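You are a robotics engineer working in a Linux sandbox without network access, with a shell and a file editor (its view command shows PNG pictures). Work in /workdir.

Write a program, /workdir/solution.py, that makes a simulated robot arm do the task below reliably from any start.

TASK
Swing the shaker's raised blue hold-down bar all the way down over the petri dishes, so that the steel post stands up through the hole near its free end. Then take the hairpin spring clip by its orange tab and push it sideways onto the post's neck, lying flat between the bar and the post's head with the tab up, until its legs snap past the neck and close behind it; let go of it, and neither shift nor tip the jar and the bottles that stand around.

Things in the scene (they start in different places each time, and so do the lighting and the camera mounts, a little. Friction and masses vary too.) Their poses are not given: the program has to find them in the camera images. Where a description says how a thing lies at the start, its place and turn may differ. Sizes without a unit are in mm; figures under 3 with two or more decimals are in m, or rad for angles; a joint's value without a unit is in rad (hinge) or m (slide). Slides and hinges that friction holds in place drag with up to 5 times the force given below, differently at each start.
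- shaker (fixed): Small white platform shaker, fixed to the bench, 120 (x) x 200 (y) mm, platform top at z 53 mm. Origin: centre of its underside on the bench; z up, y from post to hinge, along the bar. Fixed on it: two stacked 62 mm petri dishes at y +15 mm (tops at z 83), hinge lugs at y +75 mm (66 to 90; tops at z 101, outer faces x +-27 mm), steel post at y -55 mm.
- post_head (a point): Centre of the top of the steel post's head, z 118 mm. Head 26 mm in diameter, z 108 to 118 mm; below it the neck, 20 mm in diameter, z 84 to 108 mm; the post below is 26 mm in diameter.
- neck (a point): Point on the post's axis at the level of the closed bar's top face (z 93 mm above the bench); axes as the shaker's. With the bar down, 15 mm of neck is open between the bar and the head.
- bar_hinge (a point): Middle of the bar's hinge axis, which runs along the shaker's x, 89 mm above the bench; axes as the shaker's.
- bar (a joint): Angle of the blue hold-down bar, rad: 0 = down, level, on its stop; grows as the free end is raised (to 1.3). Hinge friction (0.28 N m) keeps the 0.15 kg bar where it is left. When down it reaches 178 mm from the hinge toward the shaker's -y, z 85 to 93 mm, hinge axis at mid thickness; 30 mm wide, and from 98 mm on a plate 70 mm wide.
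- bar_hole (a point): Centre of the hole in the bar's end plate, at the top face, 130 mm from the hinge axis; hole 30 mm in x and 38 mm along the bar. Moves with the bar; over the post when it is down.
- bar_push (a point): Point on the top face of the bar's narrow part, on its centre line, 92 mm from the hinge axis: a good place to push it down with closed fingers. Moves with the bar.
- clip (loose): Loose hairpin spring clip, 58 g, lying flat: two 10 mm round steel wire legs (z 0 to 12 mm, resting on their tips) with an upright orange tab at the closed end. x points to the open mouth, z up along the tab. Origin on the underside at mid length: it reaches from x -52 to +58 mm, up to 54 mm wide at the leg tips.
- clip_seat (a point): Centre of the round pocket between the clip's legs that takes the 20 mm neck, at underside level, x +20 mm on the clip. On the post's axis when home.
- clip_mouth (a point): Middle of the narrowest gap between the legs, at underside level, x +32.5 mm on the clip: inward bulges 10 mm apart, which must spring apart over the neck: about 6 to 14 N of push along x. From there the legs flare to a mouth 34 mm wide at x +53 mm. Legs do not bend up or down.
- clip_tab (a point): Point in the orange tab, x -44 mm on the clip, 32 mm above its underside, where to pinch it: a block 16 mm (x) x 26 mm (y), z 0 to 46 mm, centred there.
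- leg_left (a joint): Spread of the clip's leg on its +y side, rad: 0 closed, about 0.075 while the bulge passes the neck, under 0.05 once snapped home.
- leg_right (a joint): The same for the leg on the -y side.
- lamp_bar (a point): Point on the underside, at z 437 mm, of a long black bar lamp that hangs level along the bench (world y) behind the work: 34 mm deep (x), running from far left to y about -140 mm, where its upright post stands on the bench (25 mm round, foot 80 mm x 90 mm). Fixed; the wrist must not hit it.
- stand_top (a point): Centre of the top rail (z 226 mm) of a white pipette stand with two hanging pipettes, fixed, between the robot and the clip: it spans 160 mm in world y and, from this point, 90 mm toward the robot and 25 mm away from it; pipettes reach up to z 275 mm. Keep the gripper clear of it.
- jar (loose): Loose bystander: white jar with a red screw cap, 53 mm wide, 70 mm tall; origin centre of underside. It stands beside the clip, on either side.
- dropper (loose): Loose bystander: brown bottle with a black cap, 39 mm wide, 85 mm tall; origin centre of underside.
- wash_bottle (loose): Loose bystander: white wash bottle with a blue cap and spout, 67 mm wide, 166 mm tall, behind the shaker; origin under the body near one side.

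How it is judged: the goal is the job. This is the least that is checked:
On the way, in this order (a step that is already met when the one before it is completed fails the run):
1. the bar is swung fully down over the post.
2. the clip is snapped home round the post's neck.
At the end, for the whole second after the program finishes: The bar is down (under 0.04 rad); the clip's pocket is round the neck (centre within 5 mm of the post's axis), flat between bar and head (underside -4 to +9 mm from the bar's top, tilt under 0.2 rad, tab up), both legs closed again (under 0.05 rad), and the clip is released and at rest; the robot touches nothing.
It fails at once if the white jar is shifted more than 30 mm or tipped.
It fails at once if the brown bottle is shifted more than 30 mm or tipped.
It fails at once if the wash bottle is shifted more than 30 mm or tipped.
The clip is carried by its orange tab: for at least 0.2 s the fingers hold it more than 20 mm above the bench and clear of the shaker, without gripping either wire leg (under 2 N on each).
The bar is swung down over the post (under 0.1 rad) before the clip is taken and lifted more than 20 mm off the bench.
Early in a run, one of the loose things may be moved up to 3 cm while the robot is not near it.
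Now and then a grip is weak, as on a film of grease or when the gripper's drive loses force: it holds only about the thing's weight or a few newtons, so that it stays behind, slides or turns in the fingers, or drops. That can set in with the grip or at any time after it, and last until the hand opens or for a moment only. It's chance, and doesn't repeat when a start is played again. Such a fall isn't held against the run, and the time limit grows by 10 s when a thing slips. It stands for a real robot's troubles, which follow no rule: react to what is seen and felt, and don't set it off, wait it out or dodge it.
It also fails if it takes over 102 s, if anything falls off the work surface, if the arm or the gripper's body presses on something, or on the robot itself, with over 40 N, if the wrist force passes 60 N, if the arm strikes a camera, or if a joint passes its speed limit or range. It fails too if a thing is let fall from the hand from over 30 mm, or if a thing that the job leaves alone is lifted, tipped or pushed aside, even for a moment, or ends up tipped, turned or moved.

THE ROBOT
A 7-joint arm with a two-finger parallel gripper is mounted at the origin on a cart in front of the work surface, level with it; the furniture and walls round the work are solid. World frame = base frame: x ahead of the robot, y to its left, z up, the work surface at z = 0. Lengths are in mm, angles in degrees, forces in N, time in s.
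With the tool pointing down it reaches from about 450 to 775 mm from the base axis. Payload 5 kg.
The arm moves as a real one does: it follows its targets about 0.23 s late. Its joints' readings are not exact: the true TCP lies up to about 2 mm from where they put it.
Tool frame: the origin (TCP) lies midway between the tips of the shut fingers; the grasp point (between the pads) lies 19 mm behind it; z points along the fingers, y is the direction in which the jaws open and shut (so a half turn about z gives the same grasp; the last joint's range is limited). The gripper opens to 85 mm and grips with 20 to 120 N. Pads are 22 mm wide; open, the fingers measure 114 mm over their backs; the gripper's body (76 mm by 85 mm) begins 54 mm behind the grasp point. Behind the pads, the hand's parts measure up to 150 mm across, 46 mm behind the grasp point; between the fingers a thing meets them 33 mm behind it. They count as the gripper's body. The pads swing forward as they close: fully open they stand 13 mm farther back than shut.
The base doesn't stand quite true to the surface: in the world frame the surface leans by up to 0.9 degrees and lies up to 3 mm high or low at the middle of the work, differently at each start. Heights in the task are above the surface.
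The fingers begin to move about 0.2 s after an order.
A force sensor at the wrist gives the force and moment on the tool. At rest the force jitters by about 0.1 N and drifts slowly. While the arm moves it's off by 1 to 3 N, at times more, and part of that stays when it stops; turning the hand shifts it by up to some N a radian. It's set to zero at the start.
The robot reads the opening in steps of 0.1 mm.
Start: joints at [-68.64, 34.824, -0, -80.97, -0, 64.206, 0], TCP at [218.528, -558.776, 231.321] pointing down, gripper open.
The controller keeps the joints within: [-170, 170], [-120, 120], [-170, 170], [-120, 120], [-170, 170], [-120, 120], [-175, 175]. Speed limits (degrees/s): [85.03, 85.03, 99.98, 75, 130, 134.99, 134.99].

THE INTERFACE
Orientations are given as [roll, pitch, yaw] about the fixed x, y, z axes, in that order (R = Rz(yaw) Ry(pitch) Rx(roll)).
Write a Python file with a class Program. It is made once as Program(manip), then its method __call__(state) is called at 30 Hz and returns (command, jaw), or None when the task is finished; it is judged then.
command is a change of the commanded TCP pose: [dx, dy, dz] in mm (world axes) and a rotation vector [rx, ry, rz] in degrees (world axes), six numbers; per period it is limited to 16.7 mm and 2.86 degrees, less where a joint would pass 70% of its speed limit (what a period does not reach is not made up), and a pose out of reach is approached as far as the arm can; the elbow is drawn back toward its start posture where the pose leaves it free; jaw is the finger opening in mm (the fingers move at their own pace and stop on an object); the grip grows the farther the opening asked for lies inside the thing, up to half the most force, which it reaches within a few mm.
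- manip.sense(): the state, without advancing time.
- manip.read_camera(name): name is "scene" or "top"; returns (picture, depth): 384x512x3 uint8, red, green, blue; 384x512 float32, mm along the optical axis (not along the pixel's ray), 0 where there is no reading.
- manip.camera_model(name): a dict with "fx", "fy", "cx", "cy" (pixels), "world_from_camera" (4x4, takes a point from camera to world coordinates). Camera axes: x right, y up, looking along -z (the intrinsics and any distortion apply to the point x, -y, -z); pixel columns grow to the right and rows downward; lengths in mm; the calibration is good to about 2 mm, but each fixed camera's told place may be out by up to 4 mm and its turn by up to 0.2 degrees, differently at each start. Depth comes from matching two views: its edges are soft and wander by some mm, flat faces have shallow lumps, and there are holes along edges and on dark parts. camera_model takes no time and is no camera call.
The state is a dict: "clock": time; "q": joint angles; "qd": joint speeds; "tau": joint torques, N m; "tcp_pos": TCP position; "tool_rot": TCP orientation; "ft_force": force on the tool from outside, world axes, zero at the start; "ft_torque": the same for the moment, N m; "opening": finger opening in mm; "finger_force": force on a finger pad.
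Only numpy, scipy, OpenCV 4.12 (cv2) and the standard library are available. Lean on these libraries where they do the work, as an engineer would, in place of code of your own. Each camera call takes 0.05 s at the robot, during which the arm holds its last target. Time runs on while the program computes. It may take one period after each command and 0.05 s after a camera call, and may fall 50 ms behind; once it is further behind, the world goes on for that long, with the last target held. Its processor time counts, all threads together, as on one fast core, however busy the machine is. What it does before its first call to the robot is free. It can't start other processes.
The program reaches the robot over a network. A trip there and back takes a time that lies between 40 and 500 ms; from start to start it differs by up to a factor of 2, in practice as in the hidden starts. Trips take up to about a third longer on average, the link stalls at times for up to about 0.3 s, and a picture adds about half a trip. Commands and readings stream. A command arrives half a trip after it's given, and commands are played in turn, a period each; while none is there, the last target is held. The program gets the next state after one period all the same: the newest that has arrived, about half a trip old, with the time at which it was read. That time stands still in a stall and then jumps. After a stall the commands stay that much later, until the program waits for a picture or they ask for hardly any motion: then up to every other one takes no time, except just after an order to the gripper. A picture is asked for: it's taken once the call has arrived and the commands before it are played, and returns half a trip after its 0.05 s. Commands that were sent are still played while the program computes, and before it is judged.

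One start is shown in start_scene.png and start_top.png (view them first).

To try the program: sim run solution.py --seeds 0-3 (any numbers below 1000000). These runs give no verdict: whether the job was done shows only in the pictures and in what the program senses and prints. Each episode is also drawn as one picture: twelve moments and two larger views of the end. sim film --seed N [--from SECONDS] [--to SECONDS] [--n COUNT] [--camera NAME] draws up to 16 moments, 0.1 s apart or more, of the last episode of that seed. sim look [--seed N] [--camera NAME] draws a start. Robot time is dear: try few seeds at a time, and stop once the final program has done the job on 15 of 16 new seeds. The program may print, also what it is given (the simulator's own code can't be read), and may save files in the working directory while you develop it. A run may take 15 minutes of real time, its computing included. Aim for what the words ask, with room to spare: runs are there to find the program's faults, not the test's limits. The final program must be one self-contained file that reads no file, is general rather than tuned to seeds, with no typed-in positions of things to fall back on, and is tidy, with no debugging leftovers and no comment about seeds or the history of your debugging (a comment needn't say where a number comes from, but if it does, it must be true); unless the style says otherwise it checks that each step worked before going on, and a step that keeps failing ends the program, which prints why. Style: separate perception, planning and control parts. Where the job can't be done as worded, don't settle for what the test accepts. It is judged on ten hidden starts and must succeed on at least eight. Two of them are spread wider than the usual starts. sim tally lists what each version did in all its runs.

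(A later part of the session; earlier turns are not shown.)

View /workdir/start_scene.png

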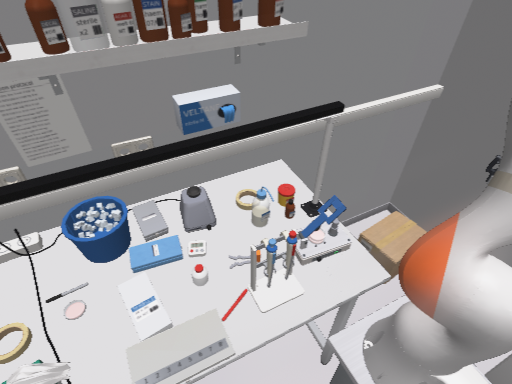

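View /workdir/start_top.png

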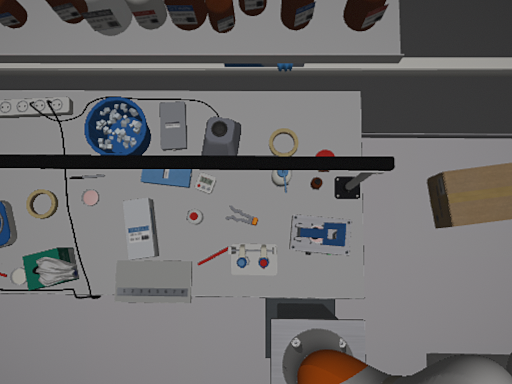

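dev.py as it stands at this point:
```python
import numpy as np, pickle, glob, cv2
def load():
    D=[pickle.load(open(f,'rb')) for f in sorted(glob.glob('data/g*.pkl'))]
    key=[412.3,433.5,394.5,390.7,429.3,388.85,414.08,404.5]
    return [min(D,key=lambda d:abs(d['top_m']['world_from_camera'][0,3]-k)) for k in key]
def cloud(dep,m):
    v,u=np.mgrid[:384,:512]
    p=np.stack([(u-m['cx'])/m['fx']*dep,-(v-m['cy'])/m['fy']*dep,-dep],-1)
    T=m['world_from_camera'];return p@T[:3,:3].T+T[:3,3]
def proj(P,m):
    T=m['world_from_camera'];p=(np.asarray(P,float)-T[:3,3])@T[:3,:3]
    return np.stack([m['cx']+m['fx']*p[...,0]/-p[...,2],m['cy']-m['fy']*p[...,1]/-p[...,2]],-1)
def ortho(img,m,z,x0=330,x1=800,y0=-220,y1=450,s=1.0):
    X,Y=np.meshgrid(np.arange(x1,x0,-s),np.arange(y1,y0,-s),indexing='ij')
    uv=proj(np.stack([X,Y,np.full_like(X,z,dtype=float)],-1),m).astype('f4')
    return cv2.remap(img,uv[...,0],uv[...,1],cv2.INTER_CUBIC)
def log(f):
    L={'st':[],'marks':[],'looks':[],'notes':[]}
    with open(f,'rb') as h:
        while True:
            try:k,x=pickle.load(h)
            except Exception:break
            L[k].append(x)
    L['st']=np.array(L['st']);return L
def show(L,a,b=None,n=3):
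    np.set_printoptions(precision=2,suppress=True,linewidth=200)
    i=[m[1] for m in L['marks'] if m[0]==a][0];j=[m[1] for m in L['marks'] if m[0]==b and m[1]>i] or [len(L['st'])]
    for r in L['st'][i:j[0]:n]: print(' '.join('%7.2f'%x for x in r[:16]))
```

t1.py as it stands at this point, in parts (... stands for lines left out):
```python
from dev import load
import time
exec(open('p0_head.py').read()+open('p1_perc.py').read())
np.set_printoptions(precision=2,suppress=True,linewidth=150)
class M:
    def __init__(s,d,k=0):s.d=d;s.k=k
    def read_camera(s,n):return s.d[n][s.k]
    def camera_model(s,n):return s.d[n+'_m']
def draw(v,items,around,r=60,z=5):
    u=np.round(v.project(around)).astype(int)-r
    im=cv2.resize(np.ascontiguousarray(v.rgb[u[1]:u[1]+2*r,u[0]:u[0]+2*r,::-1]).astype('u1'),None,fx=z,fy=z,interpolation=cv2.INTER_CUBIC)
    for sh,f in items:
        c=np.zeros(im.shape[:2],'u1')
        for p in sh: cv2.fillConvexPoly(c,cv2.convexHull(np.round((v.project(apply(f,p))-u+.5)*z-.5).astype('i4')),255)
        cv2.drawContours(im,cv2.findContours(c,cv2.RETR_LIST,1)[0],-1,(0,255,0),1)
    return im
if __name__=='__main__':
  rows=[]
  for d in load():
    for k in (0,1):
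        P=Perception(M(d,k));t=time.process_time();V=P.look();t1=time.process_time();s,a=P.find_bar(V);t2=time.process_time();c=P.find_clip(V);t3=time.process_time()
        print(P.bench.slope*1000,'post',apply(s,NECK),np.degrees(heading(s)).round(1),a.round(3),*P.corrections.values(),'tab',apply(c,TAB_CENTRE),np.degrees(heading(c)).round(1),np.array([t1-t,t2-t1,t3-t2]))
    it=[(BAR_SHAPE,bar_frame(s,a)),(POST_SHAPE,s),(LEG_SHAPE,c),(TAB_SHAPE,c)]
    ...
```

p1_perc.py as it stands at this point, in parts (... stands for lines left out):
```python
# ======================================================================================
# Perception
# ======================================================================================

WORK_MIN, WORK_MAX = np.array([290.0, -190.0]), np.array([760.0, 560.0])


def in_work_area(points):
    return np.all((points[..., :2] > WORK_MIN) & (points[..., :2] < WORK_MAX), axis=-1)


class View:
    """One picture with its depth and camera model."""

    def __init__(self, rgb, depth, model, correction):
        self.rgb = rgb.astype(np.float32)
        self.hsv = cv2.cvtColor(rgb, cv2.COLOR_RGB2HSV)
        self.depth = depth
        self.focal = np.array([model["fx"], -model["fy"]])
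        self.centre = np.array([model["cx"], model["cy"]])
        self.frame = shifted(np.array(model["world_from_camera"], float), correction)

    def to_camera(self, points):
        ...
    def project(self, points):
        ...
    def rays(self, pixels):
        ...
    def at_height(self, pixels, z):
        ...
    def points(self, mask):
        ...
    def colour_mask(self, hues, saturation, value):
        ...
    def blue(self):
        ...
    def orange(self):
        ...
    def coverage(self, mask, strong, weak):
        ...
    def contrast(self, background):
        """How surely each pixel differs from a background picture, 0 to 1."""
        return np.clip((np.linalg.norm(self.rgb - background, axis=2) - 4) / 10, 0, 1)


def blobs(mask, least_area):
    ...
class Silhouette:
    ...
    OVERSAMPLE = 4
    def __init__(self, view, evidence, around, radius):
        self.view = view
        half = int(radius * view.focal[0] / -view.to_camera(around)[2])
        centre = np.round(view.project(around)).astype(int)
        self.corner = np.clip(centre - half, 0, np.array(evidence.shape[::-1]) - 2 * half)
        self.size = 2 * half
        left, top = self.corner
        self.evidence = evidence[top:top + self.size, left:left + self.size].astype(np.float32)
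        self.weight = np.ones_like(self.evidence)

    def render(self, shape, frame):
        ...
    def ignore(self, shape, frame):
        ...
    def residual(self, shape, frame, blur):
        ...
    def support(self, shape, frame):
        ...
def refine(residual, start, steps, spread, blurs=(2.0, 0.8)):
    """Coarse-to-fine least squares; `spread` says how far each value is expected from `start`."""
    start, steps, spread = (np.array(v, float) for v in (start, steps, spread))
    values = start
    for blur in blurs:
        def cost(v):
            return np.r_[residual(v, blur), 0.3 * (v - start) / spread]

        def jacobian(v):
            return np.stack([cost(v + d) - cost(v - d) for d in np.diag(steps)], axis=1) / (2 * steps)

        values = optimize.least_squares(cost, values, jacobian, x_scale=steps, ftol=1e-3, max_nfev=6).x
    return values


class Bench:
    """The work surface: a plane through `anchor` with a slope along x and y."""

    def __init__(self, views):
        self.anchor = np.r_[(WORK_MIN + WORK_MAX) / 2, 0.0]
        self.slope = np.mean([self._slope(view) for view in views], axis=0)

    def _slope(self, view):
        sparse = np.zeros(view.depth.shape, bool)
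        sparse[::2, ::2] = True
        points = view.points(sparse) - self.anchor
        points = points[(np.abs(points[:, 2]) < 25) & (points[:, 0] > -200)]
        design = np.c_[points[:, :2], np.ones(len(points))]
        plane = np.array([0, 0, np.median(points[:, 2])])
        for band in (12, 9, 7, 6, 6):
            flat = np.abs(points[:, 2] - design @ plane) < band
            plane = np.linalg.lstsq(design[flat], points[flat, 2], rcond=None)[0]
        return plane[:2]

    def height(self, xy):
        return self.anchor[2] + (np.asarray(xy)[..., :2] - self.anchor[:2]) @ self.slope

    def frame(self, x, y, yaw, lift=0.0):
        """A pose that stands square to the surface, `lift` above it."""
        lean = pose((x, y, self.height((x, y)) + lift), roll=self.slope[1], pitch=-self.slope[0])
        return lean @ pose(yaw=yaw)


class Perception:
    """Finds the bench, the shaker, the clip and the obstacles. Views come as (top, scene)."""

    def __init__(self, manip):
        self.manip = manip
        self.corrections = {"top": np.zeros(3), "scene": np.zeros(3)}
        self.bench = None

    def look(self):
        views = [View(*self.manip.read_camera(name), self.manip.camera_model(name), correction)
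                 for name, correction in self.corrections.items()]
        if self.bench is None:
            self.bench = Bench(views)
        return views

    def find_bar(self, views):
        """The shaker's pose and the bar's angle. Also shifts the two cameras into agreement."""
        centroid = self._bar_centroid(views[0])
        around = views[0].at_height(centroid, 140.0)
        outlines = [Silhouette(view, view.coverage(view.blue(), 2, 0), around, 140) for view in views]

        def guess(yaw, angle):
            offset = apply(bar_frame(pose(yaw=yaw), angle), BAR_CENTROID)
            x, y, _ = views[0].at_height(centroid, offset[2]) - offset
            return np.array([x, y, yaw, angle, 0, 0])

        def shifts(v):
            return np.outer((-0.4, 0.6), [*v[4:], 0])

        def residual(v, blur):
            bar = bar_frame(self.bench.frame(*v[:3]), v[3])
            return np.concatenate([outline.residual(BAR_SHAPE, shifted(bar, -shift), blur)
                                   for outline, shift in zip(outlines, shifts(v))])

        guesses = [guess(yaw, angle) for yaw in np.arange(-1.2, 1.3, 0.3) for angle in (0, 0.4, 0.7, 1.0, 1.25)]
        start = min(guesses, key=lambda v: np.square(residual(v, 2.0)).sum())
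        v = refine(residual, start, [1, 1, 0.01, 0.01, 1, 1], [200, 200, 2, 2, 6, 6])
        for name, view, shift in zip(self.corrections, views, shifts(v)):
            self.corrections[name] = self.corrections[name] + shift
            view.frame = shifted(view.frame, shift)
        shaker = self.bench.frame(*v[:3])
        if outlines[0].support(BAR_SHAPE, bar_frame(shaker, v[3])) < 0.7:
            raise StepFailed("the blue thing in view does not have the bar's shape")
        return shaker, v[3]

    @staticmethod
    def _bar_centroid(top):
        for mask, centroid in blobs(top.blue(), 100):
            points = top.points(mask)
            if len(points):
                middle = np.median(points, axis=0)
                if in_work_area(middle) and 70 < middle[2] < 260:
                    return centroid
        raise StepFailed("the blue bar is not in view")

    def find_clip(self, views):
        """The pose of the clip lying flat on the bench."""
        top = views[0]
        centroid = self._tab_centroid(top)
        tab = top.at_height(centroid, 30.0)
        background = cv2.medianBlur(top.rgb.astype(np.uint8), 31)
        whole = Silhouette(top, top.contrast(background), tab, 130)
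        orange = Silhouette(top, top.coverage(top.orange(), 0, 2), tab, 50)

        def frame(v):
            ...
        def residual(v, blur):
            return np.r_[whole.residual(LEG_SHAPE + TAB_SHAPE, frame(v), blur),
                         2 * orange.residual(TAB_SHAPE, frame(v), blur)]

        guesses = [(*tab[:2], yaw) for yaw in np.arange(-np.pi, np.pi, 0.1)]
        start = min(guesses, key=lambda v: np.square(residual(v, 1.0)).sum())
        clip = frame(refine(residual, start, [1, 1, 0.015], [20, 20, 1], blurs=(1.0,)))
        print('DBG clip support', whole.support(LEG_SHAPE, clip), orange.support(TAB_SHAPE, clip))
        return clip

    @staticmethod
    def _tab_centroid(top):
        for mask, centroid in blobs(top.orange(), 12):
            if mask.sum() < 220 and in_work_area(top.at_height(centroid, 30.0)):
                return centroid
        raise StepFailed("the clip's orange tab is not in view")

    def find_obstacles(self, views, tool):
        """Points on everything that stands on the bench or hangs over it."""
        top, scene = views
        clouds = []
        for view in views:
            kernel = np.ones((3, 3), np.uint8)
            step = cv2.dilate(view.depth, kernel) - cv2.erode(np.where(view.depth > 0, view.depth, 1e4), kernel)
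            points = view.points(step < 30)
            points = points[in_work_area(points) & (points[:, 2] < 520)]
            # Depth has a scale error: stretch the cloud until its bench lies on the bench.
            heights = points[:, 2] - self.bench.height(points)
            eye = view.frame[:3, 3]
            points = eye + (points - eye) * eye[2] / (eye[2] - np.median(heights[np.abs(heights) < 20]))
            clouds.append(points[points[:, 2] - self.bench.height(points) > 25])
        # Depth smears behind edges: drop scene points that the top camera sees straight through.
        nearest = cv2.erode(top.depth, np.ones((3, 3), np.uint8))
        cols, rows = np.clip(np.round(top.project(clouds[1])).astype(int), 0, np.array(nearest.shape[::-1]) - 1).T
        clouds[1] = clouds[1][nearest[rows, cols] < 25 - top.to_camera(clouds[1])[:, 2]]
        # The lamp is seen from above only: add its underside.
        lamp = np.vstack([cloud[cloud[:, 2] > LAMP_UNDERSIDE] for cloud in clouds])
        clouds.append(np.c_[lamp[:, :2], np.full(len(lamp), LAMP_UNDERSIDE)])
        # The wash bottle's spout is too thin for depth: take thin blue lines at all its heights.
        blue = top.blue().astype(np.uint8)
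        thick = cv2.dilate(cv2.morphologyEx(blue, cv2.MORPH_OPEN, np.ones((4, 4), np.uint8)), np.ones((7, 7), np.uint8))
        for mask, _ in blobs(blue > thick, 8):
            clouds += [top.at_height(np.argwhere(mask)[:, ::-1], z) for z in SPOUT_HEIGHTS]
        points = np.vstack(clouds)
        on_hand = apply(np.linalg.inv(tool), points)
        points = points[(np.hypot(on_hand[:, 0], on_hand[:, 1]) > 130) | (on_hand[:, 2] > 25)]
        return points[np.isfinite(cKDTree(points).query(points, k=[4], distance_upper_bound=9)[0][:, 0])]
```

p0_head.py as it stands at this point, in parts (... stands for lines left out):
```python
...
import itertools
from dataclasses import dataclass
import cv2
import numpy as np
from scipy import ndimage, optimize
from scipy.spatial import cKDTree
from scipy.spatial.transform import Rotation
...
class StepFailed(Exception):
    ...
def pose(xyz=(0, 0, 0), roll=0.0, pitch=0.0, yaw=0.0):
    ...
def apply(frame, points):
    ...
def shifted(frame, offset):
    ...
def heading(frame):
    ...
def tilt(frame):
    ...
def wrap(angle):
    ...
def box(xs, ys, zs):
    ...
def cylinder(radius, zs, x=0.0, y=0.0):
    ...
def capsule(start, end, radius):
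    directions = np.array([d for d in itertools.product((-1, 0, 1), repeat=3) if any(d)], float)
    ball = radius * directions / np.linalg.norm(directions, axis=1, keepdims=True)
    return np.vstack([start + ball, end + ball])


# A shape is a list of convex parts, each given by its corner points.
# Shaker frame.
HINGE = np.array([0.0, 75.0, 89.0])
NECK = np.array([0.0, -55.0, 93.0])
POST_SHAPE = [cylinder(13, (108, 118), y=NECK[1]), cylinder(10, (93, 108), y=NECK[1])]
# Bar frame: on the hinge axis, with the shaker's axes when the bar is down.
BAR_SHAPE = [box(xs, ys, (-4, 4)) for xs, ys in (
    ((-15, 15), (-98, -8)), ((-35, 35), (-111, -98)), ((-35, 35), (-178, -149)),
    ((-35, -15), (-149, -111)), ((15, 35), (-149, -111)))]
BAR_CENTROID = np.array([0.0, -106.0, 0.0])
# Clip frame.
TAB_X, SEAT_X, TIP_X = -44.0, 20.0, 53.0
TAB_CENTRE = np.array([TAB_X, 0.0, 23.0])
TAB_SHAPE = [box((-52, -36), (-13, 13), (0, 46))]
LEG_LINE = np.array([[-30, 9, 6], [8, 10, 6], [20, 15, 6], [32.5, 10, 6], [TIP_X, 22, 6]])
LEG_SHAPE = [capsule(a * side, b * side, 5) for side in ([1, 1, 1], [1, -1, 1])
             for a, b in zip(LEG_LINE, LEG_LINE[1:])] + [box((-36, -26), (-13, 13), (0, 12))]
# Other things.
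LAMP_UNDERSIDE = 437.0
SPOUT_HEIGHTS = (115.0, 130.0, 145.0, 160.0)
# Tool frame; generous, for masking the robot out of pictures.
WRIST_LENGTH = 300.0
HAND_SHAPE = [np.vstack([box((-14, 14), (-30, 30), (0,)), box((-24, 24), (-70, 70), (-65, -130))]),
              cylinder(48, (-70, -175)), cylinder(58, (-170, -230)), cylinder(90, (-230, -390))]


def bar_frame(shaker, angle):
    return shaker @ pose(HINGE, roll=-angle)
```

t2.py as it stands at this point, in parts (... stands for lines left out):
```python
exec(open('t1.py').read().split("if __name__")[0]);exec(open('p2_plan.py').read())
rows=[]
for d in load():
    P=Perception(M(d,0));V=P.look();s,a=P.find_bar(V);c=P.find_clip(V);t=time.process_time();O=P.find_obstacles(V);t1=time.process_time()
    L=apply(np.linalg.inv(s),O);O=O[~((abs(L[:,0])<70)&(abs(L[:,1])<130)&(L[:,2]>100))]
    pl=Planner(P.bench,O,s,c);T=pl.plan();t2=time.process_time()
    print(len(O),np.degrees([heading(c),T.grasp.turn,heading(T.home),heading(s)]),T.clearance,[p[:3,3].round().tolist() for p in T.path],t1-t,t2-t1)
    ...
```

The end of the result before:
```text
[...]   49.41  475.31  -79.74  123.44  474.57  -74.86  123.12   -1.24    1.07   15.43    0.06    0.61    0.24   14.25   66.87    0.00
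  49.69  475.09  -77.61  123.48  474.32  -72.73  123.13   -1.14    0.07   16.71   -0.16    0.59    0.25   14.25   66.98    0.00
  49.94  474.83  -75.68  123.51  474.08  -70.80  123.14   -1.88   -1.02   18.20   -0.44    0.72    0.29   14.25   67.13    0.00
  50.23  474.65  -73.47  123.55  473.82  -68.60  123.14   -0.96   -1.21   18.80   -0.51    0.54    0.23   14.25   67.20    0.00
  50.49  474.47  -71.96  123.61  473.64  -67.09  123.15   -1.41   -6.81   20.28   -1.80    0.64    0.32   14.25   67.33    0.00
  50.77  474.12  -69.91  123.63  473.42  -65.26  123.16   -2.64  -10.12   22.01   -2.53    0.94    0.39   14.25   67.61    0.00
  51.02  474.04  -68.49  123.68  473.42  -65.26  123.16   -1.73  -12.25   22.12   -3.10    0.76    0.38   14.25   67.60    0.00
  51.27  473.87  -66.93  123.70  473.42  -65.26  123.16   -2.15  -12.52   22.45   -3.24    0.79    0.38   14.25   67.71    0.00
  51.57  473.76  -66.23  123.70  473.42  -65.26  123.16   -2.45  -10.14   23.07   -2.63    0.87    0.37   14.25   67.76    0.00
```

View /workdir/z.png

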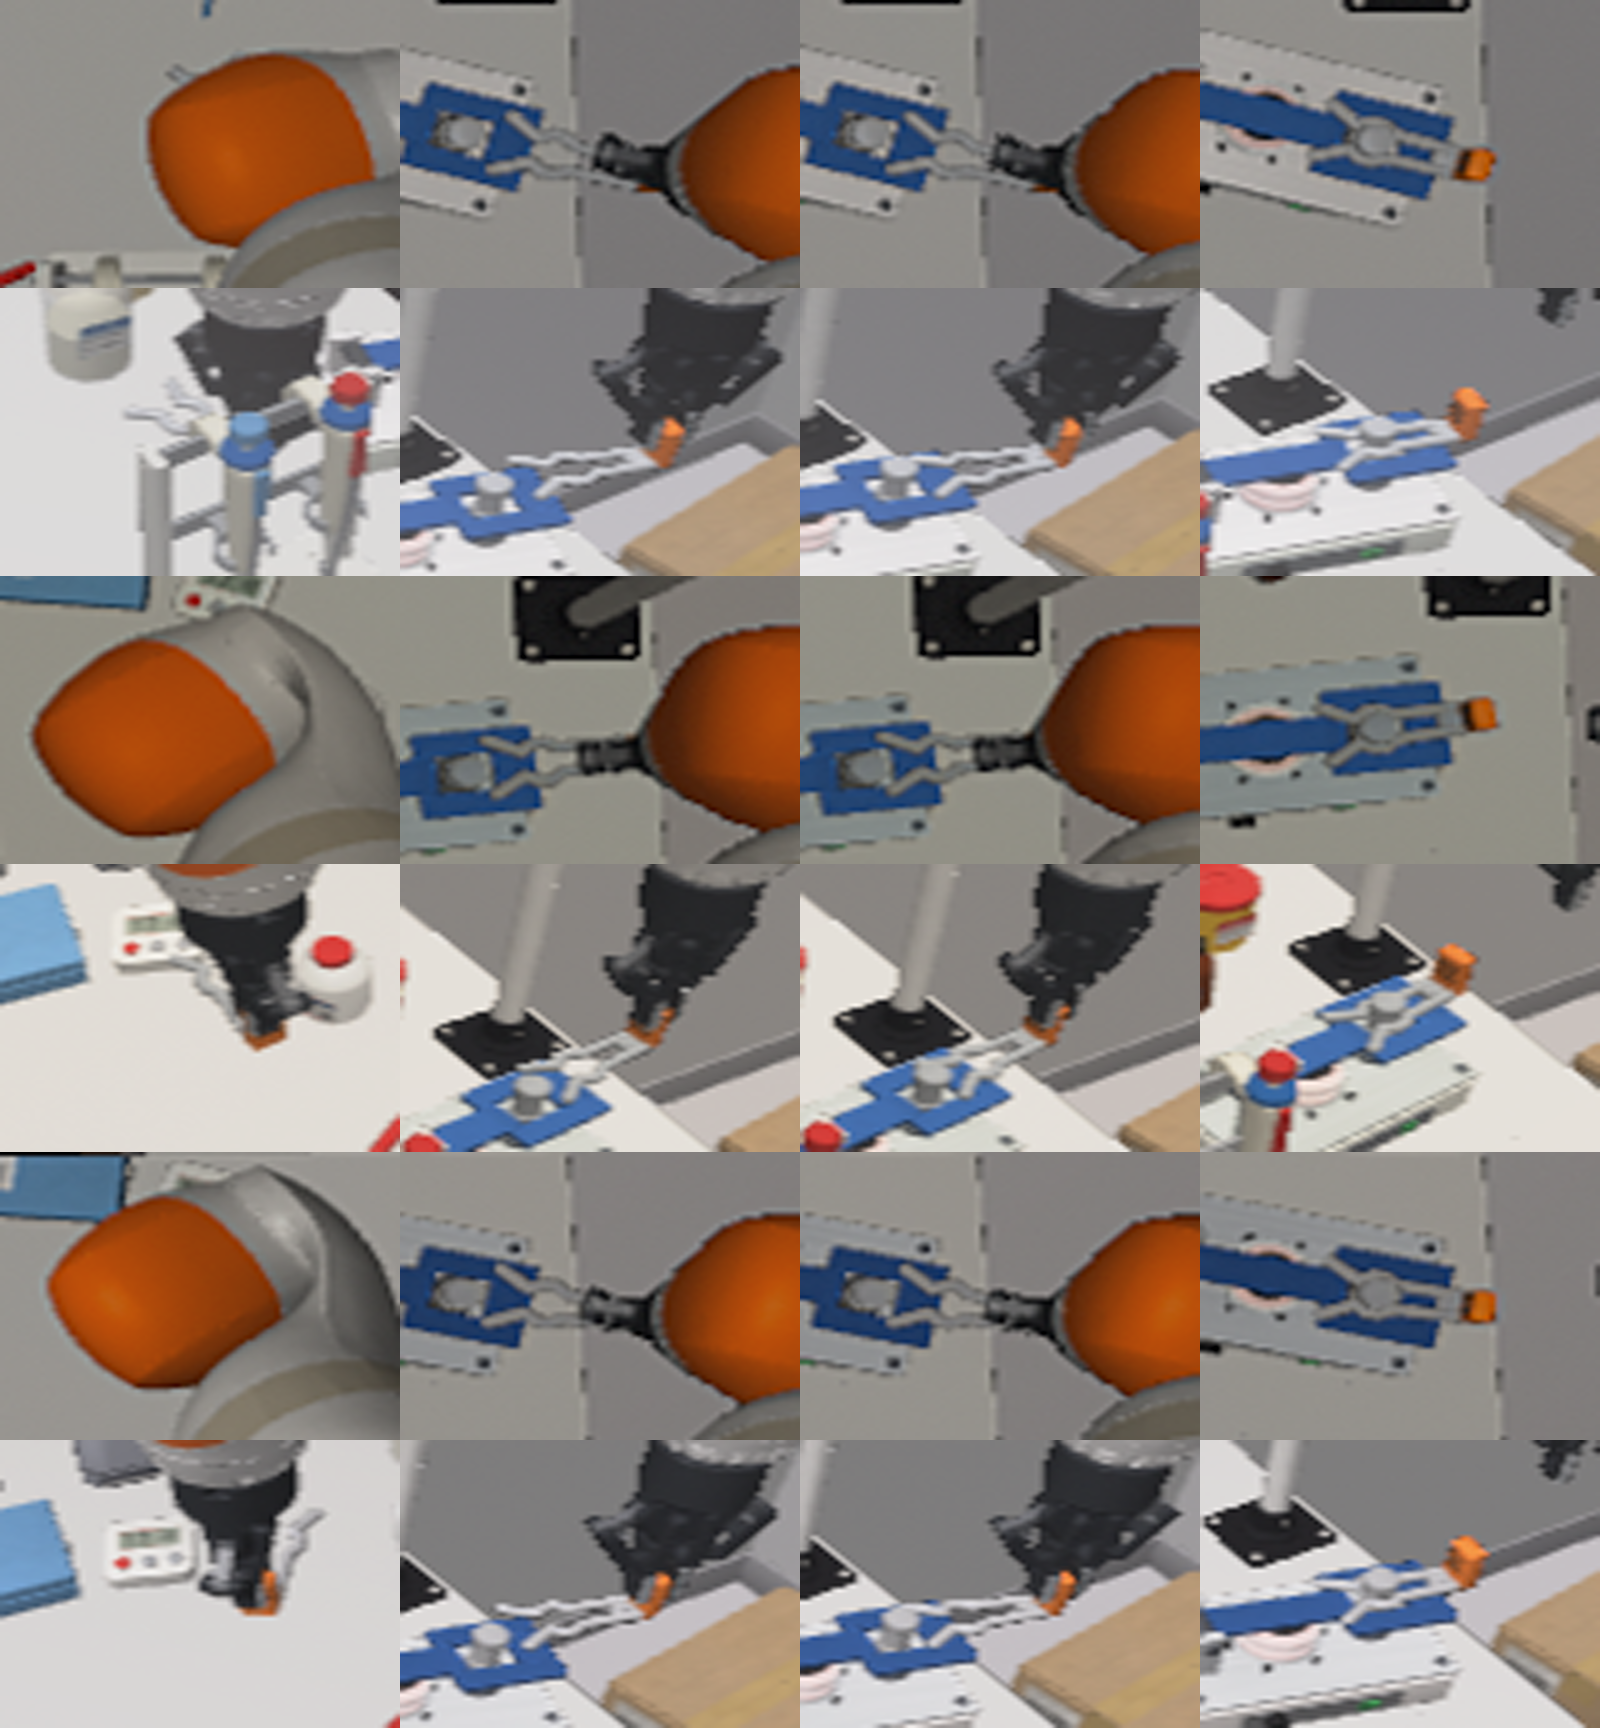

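```bash
cd /workdir; python3 -c "
from dev import *
L=log(sorted(glob.glob('data/r_*_4335*'))[-1]);show(L,'grip','insert',5);show(L,'creep','up',10)"
```

```text
  27.33  473.63  379.58   23.31  473.63  379.59   22.94   -0.69   -0.45   -0.16    0.00   -0.02   -0.00   44.00    0.00    0.00
  27.50  473.63  379.59   23.04  473.63  379.59   22.94   -0.86   -0.39   -0.13    0.00   -0.01   -0.01   44.00    0.00    0.00
  27.68  473.63  379.59   22.97  473.63  379.59   22.94   -0.72   -0.43   -0.17   -0.01   -0.01   -0.01   44.00    0.00    0.00
  27.80  473.63  379.59   22.95  473.63  379.59   22.94   -0.76   -0.33   -0.26   -0.01   -0.01   -0.02   44.00    0.00    0.00
  28.00  473.63  379.59   22.95  473.63  379.59   22.94   -0.80   -0.36   -0.18   -0.00   -0.01   -0.01   39.33    0.00    0.00
  28.15  473.66  379.60   22.95  473.63  379.59   22.94    0.69    0.02    0.06    0.01   -0.22   -0.01   16.99    0.35    0.00
  28.32  473.75  379.71   23.10  473.63  379.59   22.94   -0.57   -0.12    4.10    0.05   -0.05   -0.01   14.82   58.95    0.00
  28.47  473.69  379.64   23.02  473.63  379.59   22.94   -0.36   -0.33   -0.11    0.02   -0.08    0.01   15.85   11.03    0.00
  28.67  473.66  379.60   22.96  473.63  379.59   22.94   -0.53   -0.31   -0.08    0.02   -0.08   -0.00   15.96    1.77    0.00
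  28.83  473.65  379.60   22.95  473.63  379.59   22.94   -0.47   -0.26   -0.16    0.02   -0.07   -0.00   15.96    1.75    0.00
  28.97  473.65  379.60   22.95  473.66  379.59   27.39   -0.45   -0.36   -0.13    0.01   -0.07   -0.00   15.96    1.74    0.00
  29.15  473.65  379.60   22.95  473.75  379.57   38.94   -0.40   -0.24   -0.30    0.01   -0.07   -0.00   15.96    1.72    0.00
  29.33  473.65  379.60   22.95  473.84  379.56   52.28   -0.41   -0.38   -0.30    0.02   -0.07   -0.01   15.96    1.71    0.00
  29.48  473.62  379.57   23.47  473.90  379.55   61.16   -0.60   -0.18   -0.58   -0.00   -0.06   -0.01   15.96    1.43    0.00
  29.66  473.64  379.55   28.50  473.92  379.54   62.94   -0.12   -0.24   -0.87   -0.00   -0.06   -0.00   15.96    1.73    0.00
  29.82  473.73  379.58   38.48  473.92  379.54   62.94   -0.69   -0.32   -0.81    0.00    0.01   -0.00   14.25   64.59    0.00
  29.99  473.88  379.61   50.13  473.92  379.54   62.94   -0.37   -0.06   -0.44    0.00    0.01   -0.01   14.25   64.60    0.00
  30.16  473.95  379.61   58.36  473.92  379.54   62.94   -1.03   -0.23   -0.24    0.00    0.01   -0.00   14.25   64.60    0.00
  30.33  473.93  379.56   61.71  473.92  379.54   62.94   -0.80   -0.20   -0.49   -0.00    0.01   -0.02   14.25   64.59    0.00
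  30.48  473.91  379.54   62.55  473.92  379.54   62.94   -0.48    0.13   -0.69    0.01    0.01   -0.01   14.25   64.59    0.00
  31.84  473.90  379.53   62.92  474.61  379.54   75.60   -0.61   -0.07   -0.58    0.00    0.01   -0.01   14.25   64.59    0.00
  32.00  473.90  379.53   62.92  480.39  379.54  107.85   -0.56   -0.05   -0.65    0.01    0.01   -0.01   14.25   64.60    0.00
  32.15  473.87  379.51   63.38  485.62  379.54  142.16   -0.73   -0.18   -1.39    0.00    0.00   -0.01   14.25   64.60    0.00
  32.34  474.33  379.49   71.30  485.94  379.54  158.14   -1.39   -0.14   -1.68    0.00    0.03   -0.01   14.25   64.60    0.00
  32.51  477.99  379.65   92.88  485.94  379.54  158.79   -0.66   -0.79   -1.48    0.01    0.01   -0.01   14.25   64.60    0.00
  32.68  483.20  379.93  124.58  485.94  379.54  158.79   -0.72   -0.49    0.31   -0.01   -0.00   -0.02   14.25   64.60    0.00
  32.84  485.23  379.92  145.85  485.94  379.54  158.79   -0.45   -0.24    1.12   -0.00    0.00   -0.01   14.25   64.61    0.00
  32.99  485.70  379.73  154.52  485.94  379.54  158.79   -1.13    0.19    0.33   -0.00   -0.00   -0.00   14.25   64.67    0.00
  33.17  485.81  379.57  157.63  485.94  379.54  158.79   -0.40    0.66   -0.26   -0.00   -0.00   -0.00   14.25   64.74    0.00
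  33.32  485.84  379.51  158.35  485.94  379.54  158.79    0.43   -0.06   -0.26   -0.00   -0.01    0.01   14.25   64.74    0.00
  33.48  485.85  379.49  158.58  485.94  379.54  158.79    0.69    0.99   -1.06   -0.01   -0.00    0.01   14.25   64.74    0.00
  33.67  485.86  379.49  158.66  485.94  379.54  158.79    1.41    2.12   -0.13   -0.00   -0.00    0.03   14.25   64.74    0.00
  33.83  485.87  379.49  158.68  485.94  369.97  158.77    1.49    1.67   -0.76   -0.00   -0.01    0.04   14.25   64.74    0.00
  33.95  485.87  379.50  158.69  485.94  339.32  158.71    1.30    1.45   -1.02   -0.01   -0.01    0.04   14.25   64.74    0.00
  34.17  485.88  379.46  158.70  485.94  300.98  158.62    1.11    2.69   -1.02    0.01   -0.02    0.06   14.25   64.74    0.00
  34.34  485.85  375.37  158.68  485.94  262.65  158.54    0.97    3.77   -0.95    0.07   -0.02    0.06   14.25   64.74    0.00
  34.48  486.05  361.19  158.71  485.94  224.32  158.46    1.27    4.60   -0.55    0.07   -0.02    0.06   14.25   64.74    0.00
  34.67  486.59  326.25  158.71  485.94  185.98  158.38    0.96    3.38   -0.45    0.02   -0.02    0.06   14.25   64.74    0.00
  34.84  486.88  289.88  158.66  485.94  147.65  158.30    0.51    2.68   -0.94    0.01   -0.02    0.05   14.25   64.74    0.00
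  35.00  486.99  253.92  158.58  485.94  109.32  158.22    0.86    2.50   -0.20   -0.01   -0.02    0.07   14.25   64.74    0.00
  35.18  487.03  211.85  158.48  485.85   70.98  158.14    0.88    2.71   -1.11   -0.00   -0.02    0.06   14.25   64.74    0.00
  35.34  487.04  175.44  158.38  485.16   32.66  158.06    1.13    3.70   -0.87    0.00   -0.02    0.06   14.25   64.74    0.00
  35.49  487.04  140.94  158.29  483.97   -5.65  158.00    1.38    2.97    0.17   -0.01   -0.01    0.06   14.25   64.74    0.00
  35.67  487.00  100.72  158.20  482.75  -43.97  157.93    1.82    3.64   -0.25   -0.00   -0.02    0.07   14.25   64.74    0.00
  35.84  486.63   60.51  158.11  481.53  -82.28  157.87    1.29    4.00   -0.79   -0.00   -0.02    0.07   14.25   64.74    0.00
  36.02  485.81   20.32  158.06  480.57 -112.23  150.26    0.75    2.94   -1.06   -0.00   -0.03    0.06   14.25   64.74    0.00
  36.17  484.68  -16.02  157.96  480.27 -120.93  137.48    0.46    3.24   -0.79   -0.01   -0.03    0.06   14.25   64.74    0.00
  36.35  483.44  -56.14  157.86  480.27 -120.93  134.81    1.58    2.69   -0.36   -0.01   -0.03    0.06   14.25   64.74    0.00
  36.51  482.29  -89.00  154.72  480.27 -120.93  134.81    0.83    2.17    0.02   -0.06   -0.02    0.06   14.25   64.74    0.00
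  36.65  481.23 -108.16  147.13  480.27 -120.93  134.81   -0.18    2.02    0.54   -0.07    0.21    0.14   14.25   64.81    0.00
  36.83  480.50 -117.54  138.75  480.27 -120.93  134.81    0.54    2.81   -1.44   -0.03   -0.02    0.05   14.25   64.74    0.00
  36.99  480.31 -120.00  135.90  480.27 -120.93  134.81    0.93    3.28   -0.34   -0.01   -0.03    0.05   14.25   64.74    0.00
  38.28  480.25 -120.93  134.79  480.27 -120.93  134.66    1.29    3.40   -0.51    0.00   -0.02    0.06   14.25   64.74    0.00
  38.44  480.25 -120.93  134.79  480.23 -120.93  131.70    1.21    3.48   -0.60   -0.01   -0.02    0.05   14.25   64.74    0.00
  38.60  480.25 -120.93  134.79  480.16 -120.91  125.70    1.23    3.51   -0.56   -0.00   -0.02    0.06   14.25   64.74    0.00
  38.78  480.26 -120.94  134.48  480.11 -120.91  122.18    1.28    3.44   -0.41   -0.00   -0.02    0.06   14.25   64.74    0.00
  38.95  480.25 -120.93  132.20  480.11 -120.91  121.81    0.97    3.60   -0.31   -0.01   -0.02    0.06   14.25   64.74    0.00
  39.06  480.21 -120.92  129.40  480.11 -120.91  121.81    0.81    3.71   -0.74   -0.00   -0.02    0.06   14.25   64.74    0.00
  39.29  480.16 -120.93  124.04  480.11 -120.91  121.81    0.93    2.58    3.27    0.15    0.02    0.07   14.25   65.27    0.00
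  39.44  480.26 -121.00  122.70  480.11 -120.91  121.81    0.92    1.70    7.23    0.30    0.06    0.07   14.25   65.87    0.00
  39.61  480.30 -121.03  122.22  480.11 -120.91  121.81    1.14    1.37    8.64    0.34    0.07    0.08   14.25   66.16    0.00
  39.78  480.32 -121.03  122.09  480.11 -120.91  121.81    1.01    1.48    8.89    0.40    0.07    0.08   14.25   66.24    0.00
  39.85  480.32 -121.04  122.07  480.11 -120.91  121.18    1.08    1.49    8.93    0.39    0.07    0.08   14.25   66.25    0.00
  40.12  480.33 -121.04  122.05  480.11 -120.91  120.56    1.02    1.41    8.99    0.39    0.06    0.08   14.25   66.26    0.00
  40.28  480.33 -121.05  122.05  480.11 -120.91  120.28    1.00    1.41    9.12    0.38    0.07    0.08   14.25   66.27    0.00
  40.43  480.34 -121.06  121.86  480.11 -120.91  120.09    1.09    1.11    9.68    0.36    0.07    0.08   14.25   66.43    0.00
  40.62  480.38 -121.08  121.36  480.11 -120.91  119.78    1.17    0.62   11.75    0.38    0.10    0.08   14.25   66.93    0.00
  40.77  480.43 -121.14  120.95  480.11 -120.91  119.78    0.82    0.00   14.48    0.33    0.18    0.10   14.25   67.47    0.00
  40.96  480.47 -121.19  120.70  480.11 -120.91  119.78    0.76   -0.51   16.41    0.28    0.22    0.10   14.25   67.85    0.00
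  41.12  480.50 -121.23  120.47  480.11 -120.91  119.78    0.80   -1.08   18.13    0.21    0.26    0.11   14.25   68.26    0.00
  41.25  480.52 -121.26  120.36  480.11 -120.91  119.78    0.58   -1.27   19.06    0.19    0.30    0.12   14.25   68.45    0.00
  41.42  480.54 -121.25  120.31  480.11 -120.91  120.34    0.58   -1.09   19.21    0.25    0.25    0.14   14.25   68.54    0.00
  41.62  480.55 -121.25  120.30  480.11 -120.91  121.76    0.63   -1.10   19.34    0.24    0.25    0.13   14.25   68.57    0.00
  41.78  480.54 -121.24  120.32  480.11 -120.91  122.79    0.54   -1.07   19.15    0.24    0.24    0.14   14.25   68.50    0.00
  41.95  480.49 -121.18  120.64  480.11 -120.91  122.96    0.78    0.16   15.90    0.41    0.19    0.12   14.25   67.88    0.00
  42.12  480.37 -121.01  121.50  480.11 -120.91  122.96    1.31    2.36    9.85    0.72    0.07    0.09   14.25   66.62    0.00
  42.27  480.28 -120.87  122.39  480.11 -120.91  122.96    1.25    4.22    7.22    0.89    0.05    0.06   14.25   65.93    0.00
  43.50  480.20 -120.83  123.08  480.11 -120.91  122.96    0.90    4.51    5.06    0.79    0.05    0.05   14.25   65.54    0.00
  10.04  461.24   39.47  100.87  461.06   39.91  100.67   -1.25   -7.79   10.09   -1.71    0.14   -0.00    0.00    4.67    0.00
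  10.43  461.23   39.47  100.86  461.06   39.91  100.27   -1.33   -7.64   10.08   -1.72    0.16    0.00    0.00    4.67    0.00
  10.73  461.24   39.47  100.85  461.06   39.91   99.85   -1.33   -7.78   10.12   -1.72    0.16    0.01    0.00    4.67    0.00
  11.06  461.25   39.43  100.37  461.06   39.91   99.37   -1.01   -8.36   10.08   -1.87    0.10    0.01   -0.00    4.69    0.00
  11.43  461.25   39.40   99.93  461.06   39.91   98.94   -1.03   -9.09    9.95   -2.00    0.10    0.01    0.00    4.70    0.00
  11.76  461.25   39.36   99.48  461.06   39.91   98.48   -0.75   -9.70    9.94   -2.13    0.09    0.01    0.00    4.72    0.00
  12.07  461.25   39.33   99.06  461.06   39.91   98.07   -0.80  -10.39    9.87   -2.25    0.10    0.01    0.00    4.73    0.00
  12.44  461.25   39.29   98.54  461.06   39.91   97.55   -0.82  -11.12   10.17   -2.39    0.09    0.02    0.00    4.75    0.00
  12.77  461.25   39.28   98.10  461.06   39.91   97.11   -1.16  -11.26   10.45   -2.45    0.10    0.01    0.00    4.76    0.00
  13.04  461.25   39.27   97.71  461.06   39.91   96.72   -0.97  -10.94   10.29   -2.40    0.09    0.01   -0.00    4.77    0.00
  13.43  461.25   39.26   97.18  461.06   39.91   96.19   -0.79  -11.46   10.15   -2.50    0.08    0.02   -0.00    4.78    0.00
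  13.77  461.25   39.25   96.76  461.06   39.91   95.77   -0.72  -11.43   10.07   -2.53    0.08    0.01   -0.00    4.80    0.00
  14.08  461.25   39.27   96.30  461.06   39.91   95.31   -0.76  -11.01    9.98   -2.46    0.08    0.02   -0.00    4.81    0.00
  14.43  461.25   39.24   95.83  461.06   39.91   94.83   -0.93  -11.55    9.76   -2.56    0.08    0.02   -0.00    4.83    0.00
  14.77  461.25   39.26   95.40  461.06   39.91   94.41   -0.84  -11.03    9.87   -2.45    0.09    0.01   -0.00    4.85    0.00
  15.07  461.25   39.24   94.96  461.06   39.91   93.96   -0.97  -11.59   10.03   -2.56    0.09    0.02   -0.00    4.91    0.00
  15.43  461.25   39.20   94.48  461.06   39.91   93.49   -1.14  -12.43   12.05   -2.67    0.17    0.03   -0.00    5.98    0.00
```

```bash
cd /workdir; python3 - <<'E'
s=open('p1_perc.py').read()
s=s.replace("def __init__(self, rgb, depth, model, correction):\n","def __init__(self, rgb, depth, model, correction, tool):\n        self.tool = tool\n")
s=s.replace('"""One picture with its depth and camera model."""','"""One picture with its depth, its camera model and the pose that the tool had."""')
s=s.replace('''        """How surely each pixel differs from a background picture, 0 to 1."""
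        return np.clip((np.linalg.norm(self.rgb - background, axis=2) - 4) / 10, 0, 1)
''','''        """Share of each pixel covered by something that a background picture lacks."""
        difference = np.linalg.norm(self.rgb - background, axis=2) - 3
        level = 0.6 * cv2.dilate(difference, np.ones((3, 3), np.uint8))
        return np.clip(difference / np.maximum(level, 10), 0, 1)
''')
s=s.replace('''        left, top = self.corner
        self.evidence = evidence[top:top + self.size, left:left + self.size].astype(np.float32)
        self.weight = np.ones_like(self.evidence)
''','''        self.evidence = self.crop(evidence)
        self.weight = np.ones_like(self.evidence)

    def crop(self, picture):
        left, top = self.corner
        return picture[top:top + self.size, left:left + self.size].astype(np.float32)
''')
s=s.replace('''    def look(self):
        views = [View(*self.manip.read_camera(name), self.manip.camera_model(name), correction)''','''    def look(self, tool):
        views = [View(*self.manip.read_camera(name), self.manip.camera_model(name), correction, tool)''')
s=s.replace("def find_obstacles(self, views, tool):","def find_obstacles(self, views):").replace("np.linalg.inv(tool), points)","np.linalg.inv(top.tool), points)")
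a=s.index("    def find_bar(");b=s.index("    @staticmethod\n    def _bar_centroid")
s=s[:a]+'''    def find_bar(self, views):
        """The shaker's pose and the bar's angle."""
        centroid = self._bar_centroid(views[0])
        outlines = self._bar_outlines(views, views[0].at_height(centroid, 140.0))

        def guess(yaw, angle):
            offset = apply(bar_frame(pose(yaw=yaw), angle), BAR_CENTROID)
            x, y, _ = views[0].at_height(centroid, offset[2]) - offset
            return np.array([x, y, yaw, angle, 0, 0])

        guesses = [guess(yaw, angle) for yaw in np.arange(-1.2, 1.3, 0.3) for angle in (0, 0.4, 0.7, 1.0, 1.25)]
        start = min(guesses, key=lambda v: np.square(self._bar_residual(outlines, v, 2.0)).sum())
        return self._fit_bar(outlines, start, angle_spread=2.0)

    def refit_lowered_bar(self, views, shaker):
        """The shaker's pose again, more exactly, given that the bar is down."""
        outlines = self._bar_outlines(views, apply(shaker, NECK + (0, 30, 0)))
        for outline in outlines:
            outline.ignore(POST_SHAPE, shaker)
        return self._fit_bar(outlines, [*shaker[:2, 3], heading(shaker), 0, 0, 0], angle_spread=1e-4)[0]

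    @staticmethod
    def _bar_outlines(views, around):
        return [Silhouette(view, view.coverage(view.blue(), 2, 0), around, 140) for view in views]

    def _bar_residual(self, outlines, v, blur):
        """v: the shaker's x, y and yaw, the bar's angle, and the two cameras' disagreement in x and y."""
        bar = bar_frame(self.bench.frame(*v[:3]), v[3])
        return np.concatenate([outline.residual(BAR_SHAPE, shifted(bar, -share * np.r_[v[4:], 0]), blur)
                               for outline, share in zip(outlines, CAMERA_SHARES)])

    def _fit_bar(self, outlines, start, angle_spread):
        """Fit the bar in both views, and shift the cameras into agreement on it."""
        v = refine(lambda v, blur: self._bar_residual(outlines, v, blur), start,
                   steps=[1, 1, 0.01, 0.01, 1, 1], spread=[200, 200, 2, angle_spread, 6, 6])
        for name, outline, share in zip(self.corrections, outlines, CAMERA_SHARES):
            shift = share * np.r_[v[4:], 0]
            self.corrections[name] = self.corrections[name] + shift
            outline.view.frame = shifted(outline.view.frame, shift)
        shaker = self.bench.frame(*v[:3])
        if outlines[0].support(BAR_SHAPE, bar_frame(shaker, v[3])) < 0.7:
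            raise StepFailed("the blue thing in view does not have the bar's shape")
        return shaker, v[3]

'''+s[b:]
s=s.replace("\n\ndef in_work_area","\nCAMERA_SHARES = (-0.4, 0.6)     # how a disagreement is split between the top and the scene camera\n\n\ndef in_work_area",1).replace("560.0])\n\nCAMERA","560.0])\nCAMERA")
s=s.replace('''    def find_obstacles''','''    def track_clip(self, views, backgrounds, expected, spread):
        """The clip's full pose near `expected`, from what the backgrounds lack, and how well that fits (0 to 1).

        `spread` is the expected error along and about the clip's x, y and z axes.
        """
        outlines = []
        for view, background in zip(views, backgrounds):
            outline = Silhouette(view, view.contrast(background.rgb), expected[:3, 3], 100)
            outline.ignore(WRIST_SHAPE, view.tool)
            outline.ignore(WRIST_SHAPE + FINGERS_SHAPE, background.tool)
            dark = cv2.dilate((view.hsv[..., 2] < 75).astype(np.uint8), np.ones((2, 2), np.uint8))
            outline.weight *= 1 - outline.crop(dark) * outline.render(FINGERS_SHAPE, view.tool)
            outlines.append(outline)

        def frame(v):
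            return expected @ pose(TAB_PINCH + v[:3], *v[3:]) @ pose(-TAB_PINCH)

        def residual(v, blur):
            return np.concatenate([outline.residual(CLIP_SHAPE, frame(v), blur) for outline in outlines])

        guesses = [np.array([0, y, z, 0, pitch, 0]) for y in (-6, 0, 6) for z in (0, -10)
                   for pitch in (0, 0.12, 0.3, 0.6)]
        start = min(guesses, key=lambda v: np.square(np.r_[residual(v, 1.5), v / spread]).sum())
        clip = frame(refine(residual, start, [1, 1, 1, 0.03, 0.015, 0.015], spread, blurs=(1.5, 0.7)))
        return clip, min(outline.support(CLIP_SHAPE, clip) for outline in outlines)

    def find_obstacles''')
s=s.replace("LEG_SHAPE + TAB_SHAPE","CLIP_SHAPE")
open('p1_perc.py','w').write(s)
s=open('p0_head.py').read()
a=s.index("HAND_SHAPE");b=s.index("\n\n\ndef bar_frame")
s=s[:a]+'''FINGERS_SHAPE = [np.vstack([box((-18, 18), (-32, 32), (4,)), box((-26, 26), (-76, 76), (-60, -130))])]
WRIST_SHAPE = [cylinder(48, (-70, -175)), cylinder(58, (-170, -230)), cylinder(90, (-230, -390))]'''+s[b:]
s=s.replace("# Other things.","CLIP_SHAPE = LEG_SHAPE + TAB_SHAPE\n# Other things.").replace("TAB_SHAPE = [","TAB_PINCH = np.array([TAB_X, 0.0, 32.0])\nTAB_SHAPE = [")
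open('p0_head.py','w').write(s)
E
cat > t3.py <<'E'
exec(open('t1.py').read().split("if __name__")[0]);exec(open('p2_plan.py').read())
from dev import log
import sys
def mk(lk):
    return [View(rgb,dep,dict(world_from_camera=T,fx=fo[0],fy=fo[0],cx=ce[0],cy=ce[1]),np.zeros(3),lk['tool']) for rgb,dep,T,fo,ce in lk['views']]
if __name__=='__main__':
  rows=[]
  for f in sys.argv[1:]:
    L=log(f);P=Perception(None);B=mk(L['looks'][1]);P.bench=Bench(B);P.bench.__dict__.update(L['looks'][1]['bench'])
    s,a=P.find_bar(B);s2=P.refit_lowered_bar(B,s);print(a,apply(s,NECK),apply(s2,NECK),P.corrections);s=s2;P.find_clip(B)
    T=L['notes'][0]['T'];g=Grasp(**T['grasp']).tool_on_clip;r=[]
    for k in (3,4,5):
        V=mk(L['looks'][k])
        for v,b in zip(V,B):v.frame=b.frame
        e=V[0].tool@np.linalg.inv(g) if k<5 else T['home'];t=time.process_time()
        c,q=P.track_clip(V,B,e,np.array([6,8,8,.05,.2,.08]));d=np.linalg.inv(e)@c
        print(k,'tab',apply(d,[-44,0,0])+[44,0,0],'tip',apply(d,[53,0,0])-[53,0,0],Rotation.from_matrix(d[:3,:3]).as_euler('xyz',degrees=True),q,'post in clip',apply(np.linalg.inv(c)@s,NECK),time.process_time()-t)
        if k!=4:r+=[draw(v,[(CLIP_SHAPE,c),(POST_SHAPE,s)],c[:3,3],30,7) for v in V]
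    rows.append(cv2.hconcat(r))
  cv2.imwrite('z.png',cv2.vconcat(rows))
E
OMP_NUM_THREADS=1 python3 t3.py $(ls data/r_* | tail -3)
```

View /workdir/z.png

```text
-0.05422202424369088 [451.7  -65.11  93.5 ] [450.43 -61.98  93.53] {'top': array([-0.43,  0.2 ,  0.  ]), 'scene': array([ 0.64, -0.3 ,  0.  ])}
DBG clip support 0.7637259 0.7063758
3 tab [-0.89  1.54 -2.61] tip [-0.9   2.46 -3.17] [-2.78  0.33  0.54] 0.76664865 post in clip [ 77.29   0.24 -17.09] 0.504009462
4 tab [ 0.47  2.13 -1.92] tip [ 0.46  2.62 -2.49] [-1.1   0.34  0.29] 0.80745405 post in clip [76.23 -0.65  1.62] 0.5546301249999996
5 tab [ 2.91  2.12 -4.35] tip [ 2.89  1.   -2.57] [-1.76 -1.05 -0.66] 0.7609937 post in clip [19.8   0.61  3.2 ] 0.5883674549999998
0.019668715780482612 [465.68  -3.69  94.23] [465.98  -3.99  94.23] {'top': array([ 0.04, -0.9 ,  0.  ]), 'scene': array([-0.07,  1.34,  0.  ])}
DBG clip support 0.9814542 0.67966324
3 tab [ 5.58 -2.15 -7.22] tip [  5.53  -1.94 -10.18] [-0.98  1.75  0.13] 0.8207657 post in clip [68.13  1.85 -9.71] 0.3825674929999998
4 tab [ 7.14 -2.17 -5.72] tip [ 7.14 -1.9  -4.93] [-2.2  -0.47  0.16] 0.8063937 post in clip [66.46  1.87 -2.92] 0.4077978350000002
5 tab [ 1.82 -2.26 -1.44] tip [1.67 1.16 2.74] [-1.63 -2.46  2.02] 0.76932395 post in clip [17.88 -0.15 -1.23] 0.37913201199999946
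-0.04855176405978738 [436.06 -59.33  89.24] [434.72 -56.51  89.27] {'top': array([ 0.26, -0.15,  0.  ]), 'scene': array([-0.39,  0.22,  0.  ])}
DBG clip support 0.8099828 0.681357
3 tab [ 3.68 -3.29 -2.23] tip [ 3.65 -1.38 -3.36] [-1.27  0.67  1.13] 0.8108092 post in clip [ 72.75   3.38 -16.66] 0.4536998910000003
4 tab [ 4.25 -2.63 -0.52] tip [ 4.24 -1.39 -1.75] [-1.26  0.73  0.74] 0.7560745 post in clip [72.28  3.1   0.81] 0.484936566
5 tab [ 2.95 -1.97 -2.95] tip [ 2.8   3.32 -2.19] [-2.16 -0.45  3.12] 0.7697485 post in clip [19.61  0.4   2.47] 0.4824214779999991
```

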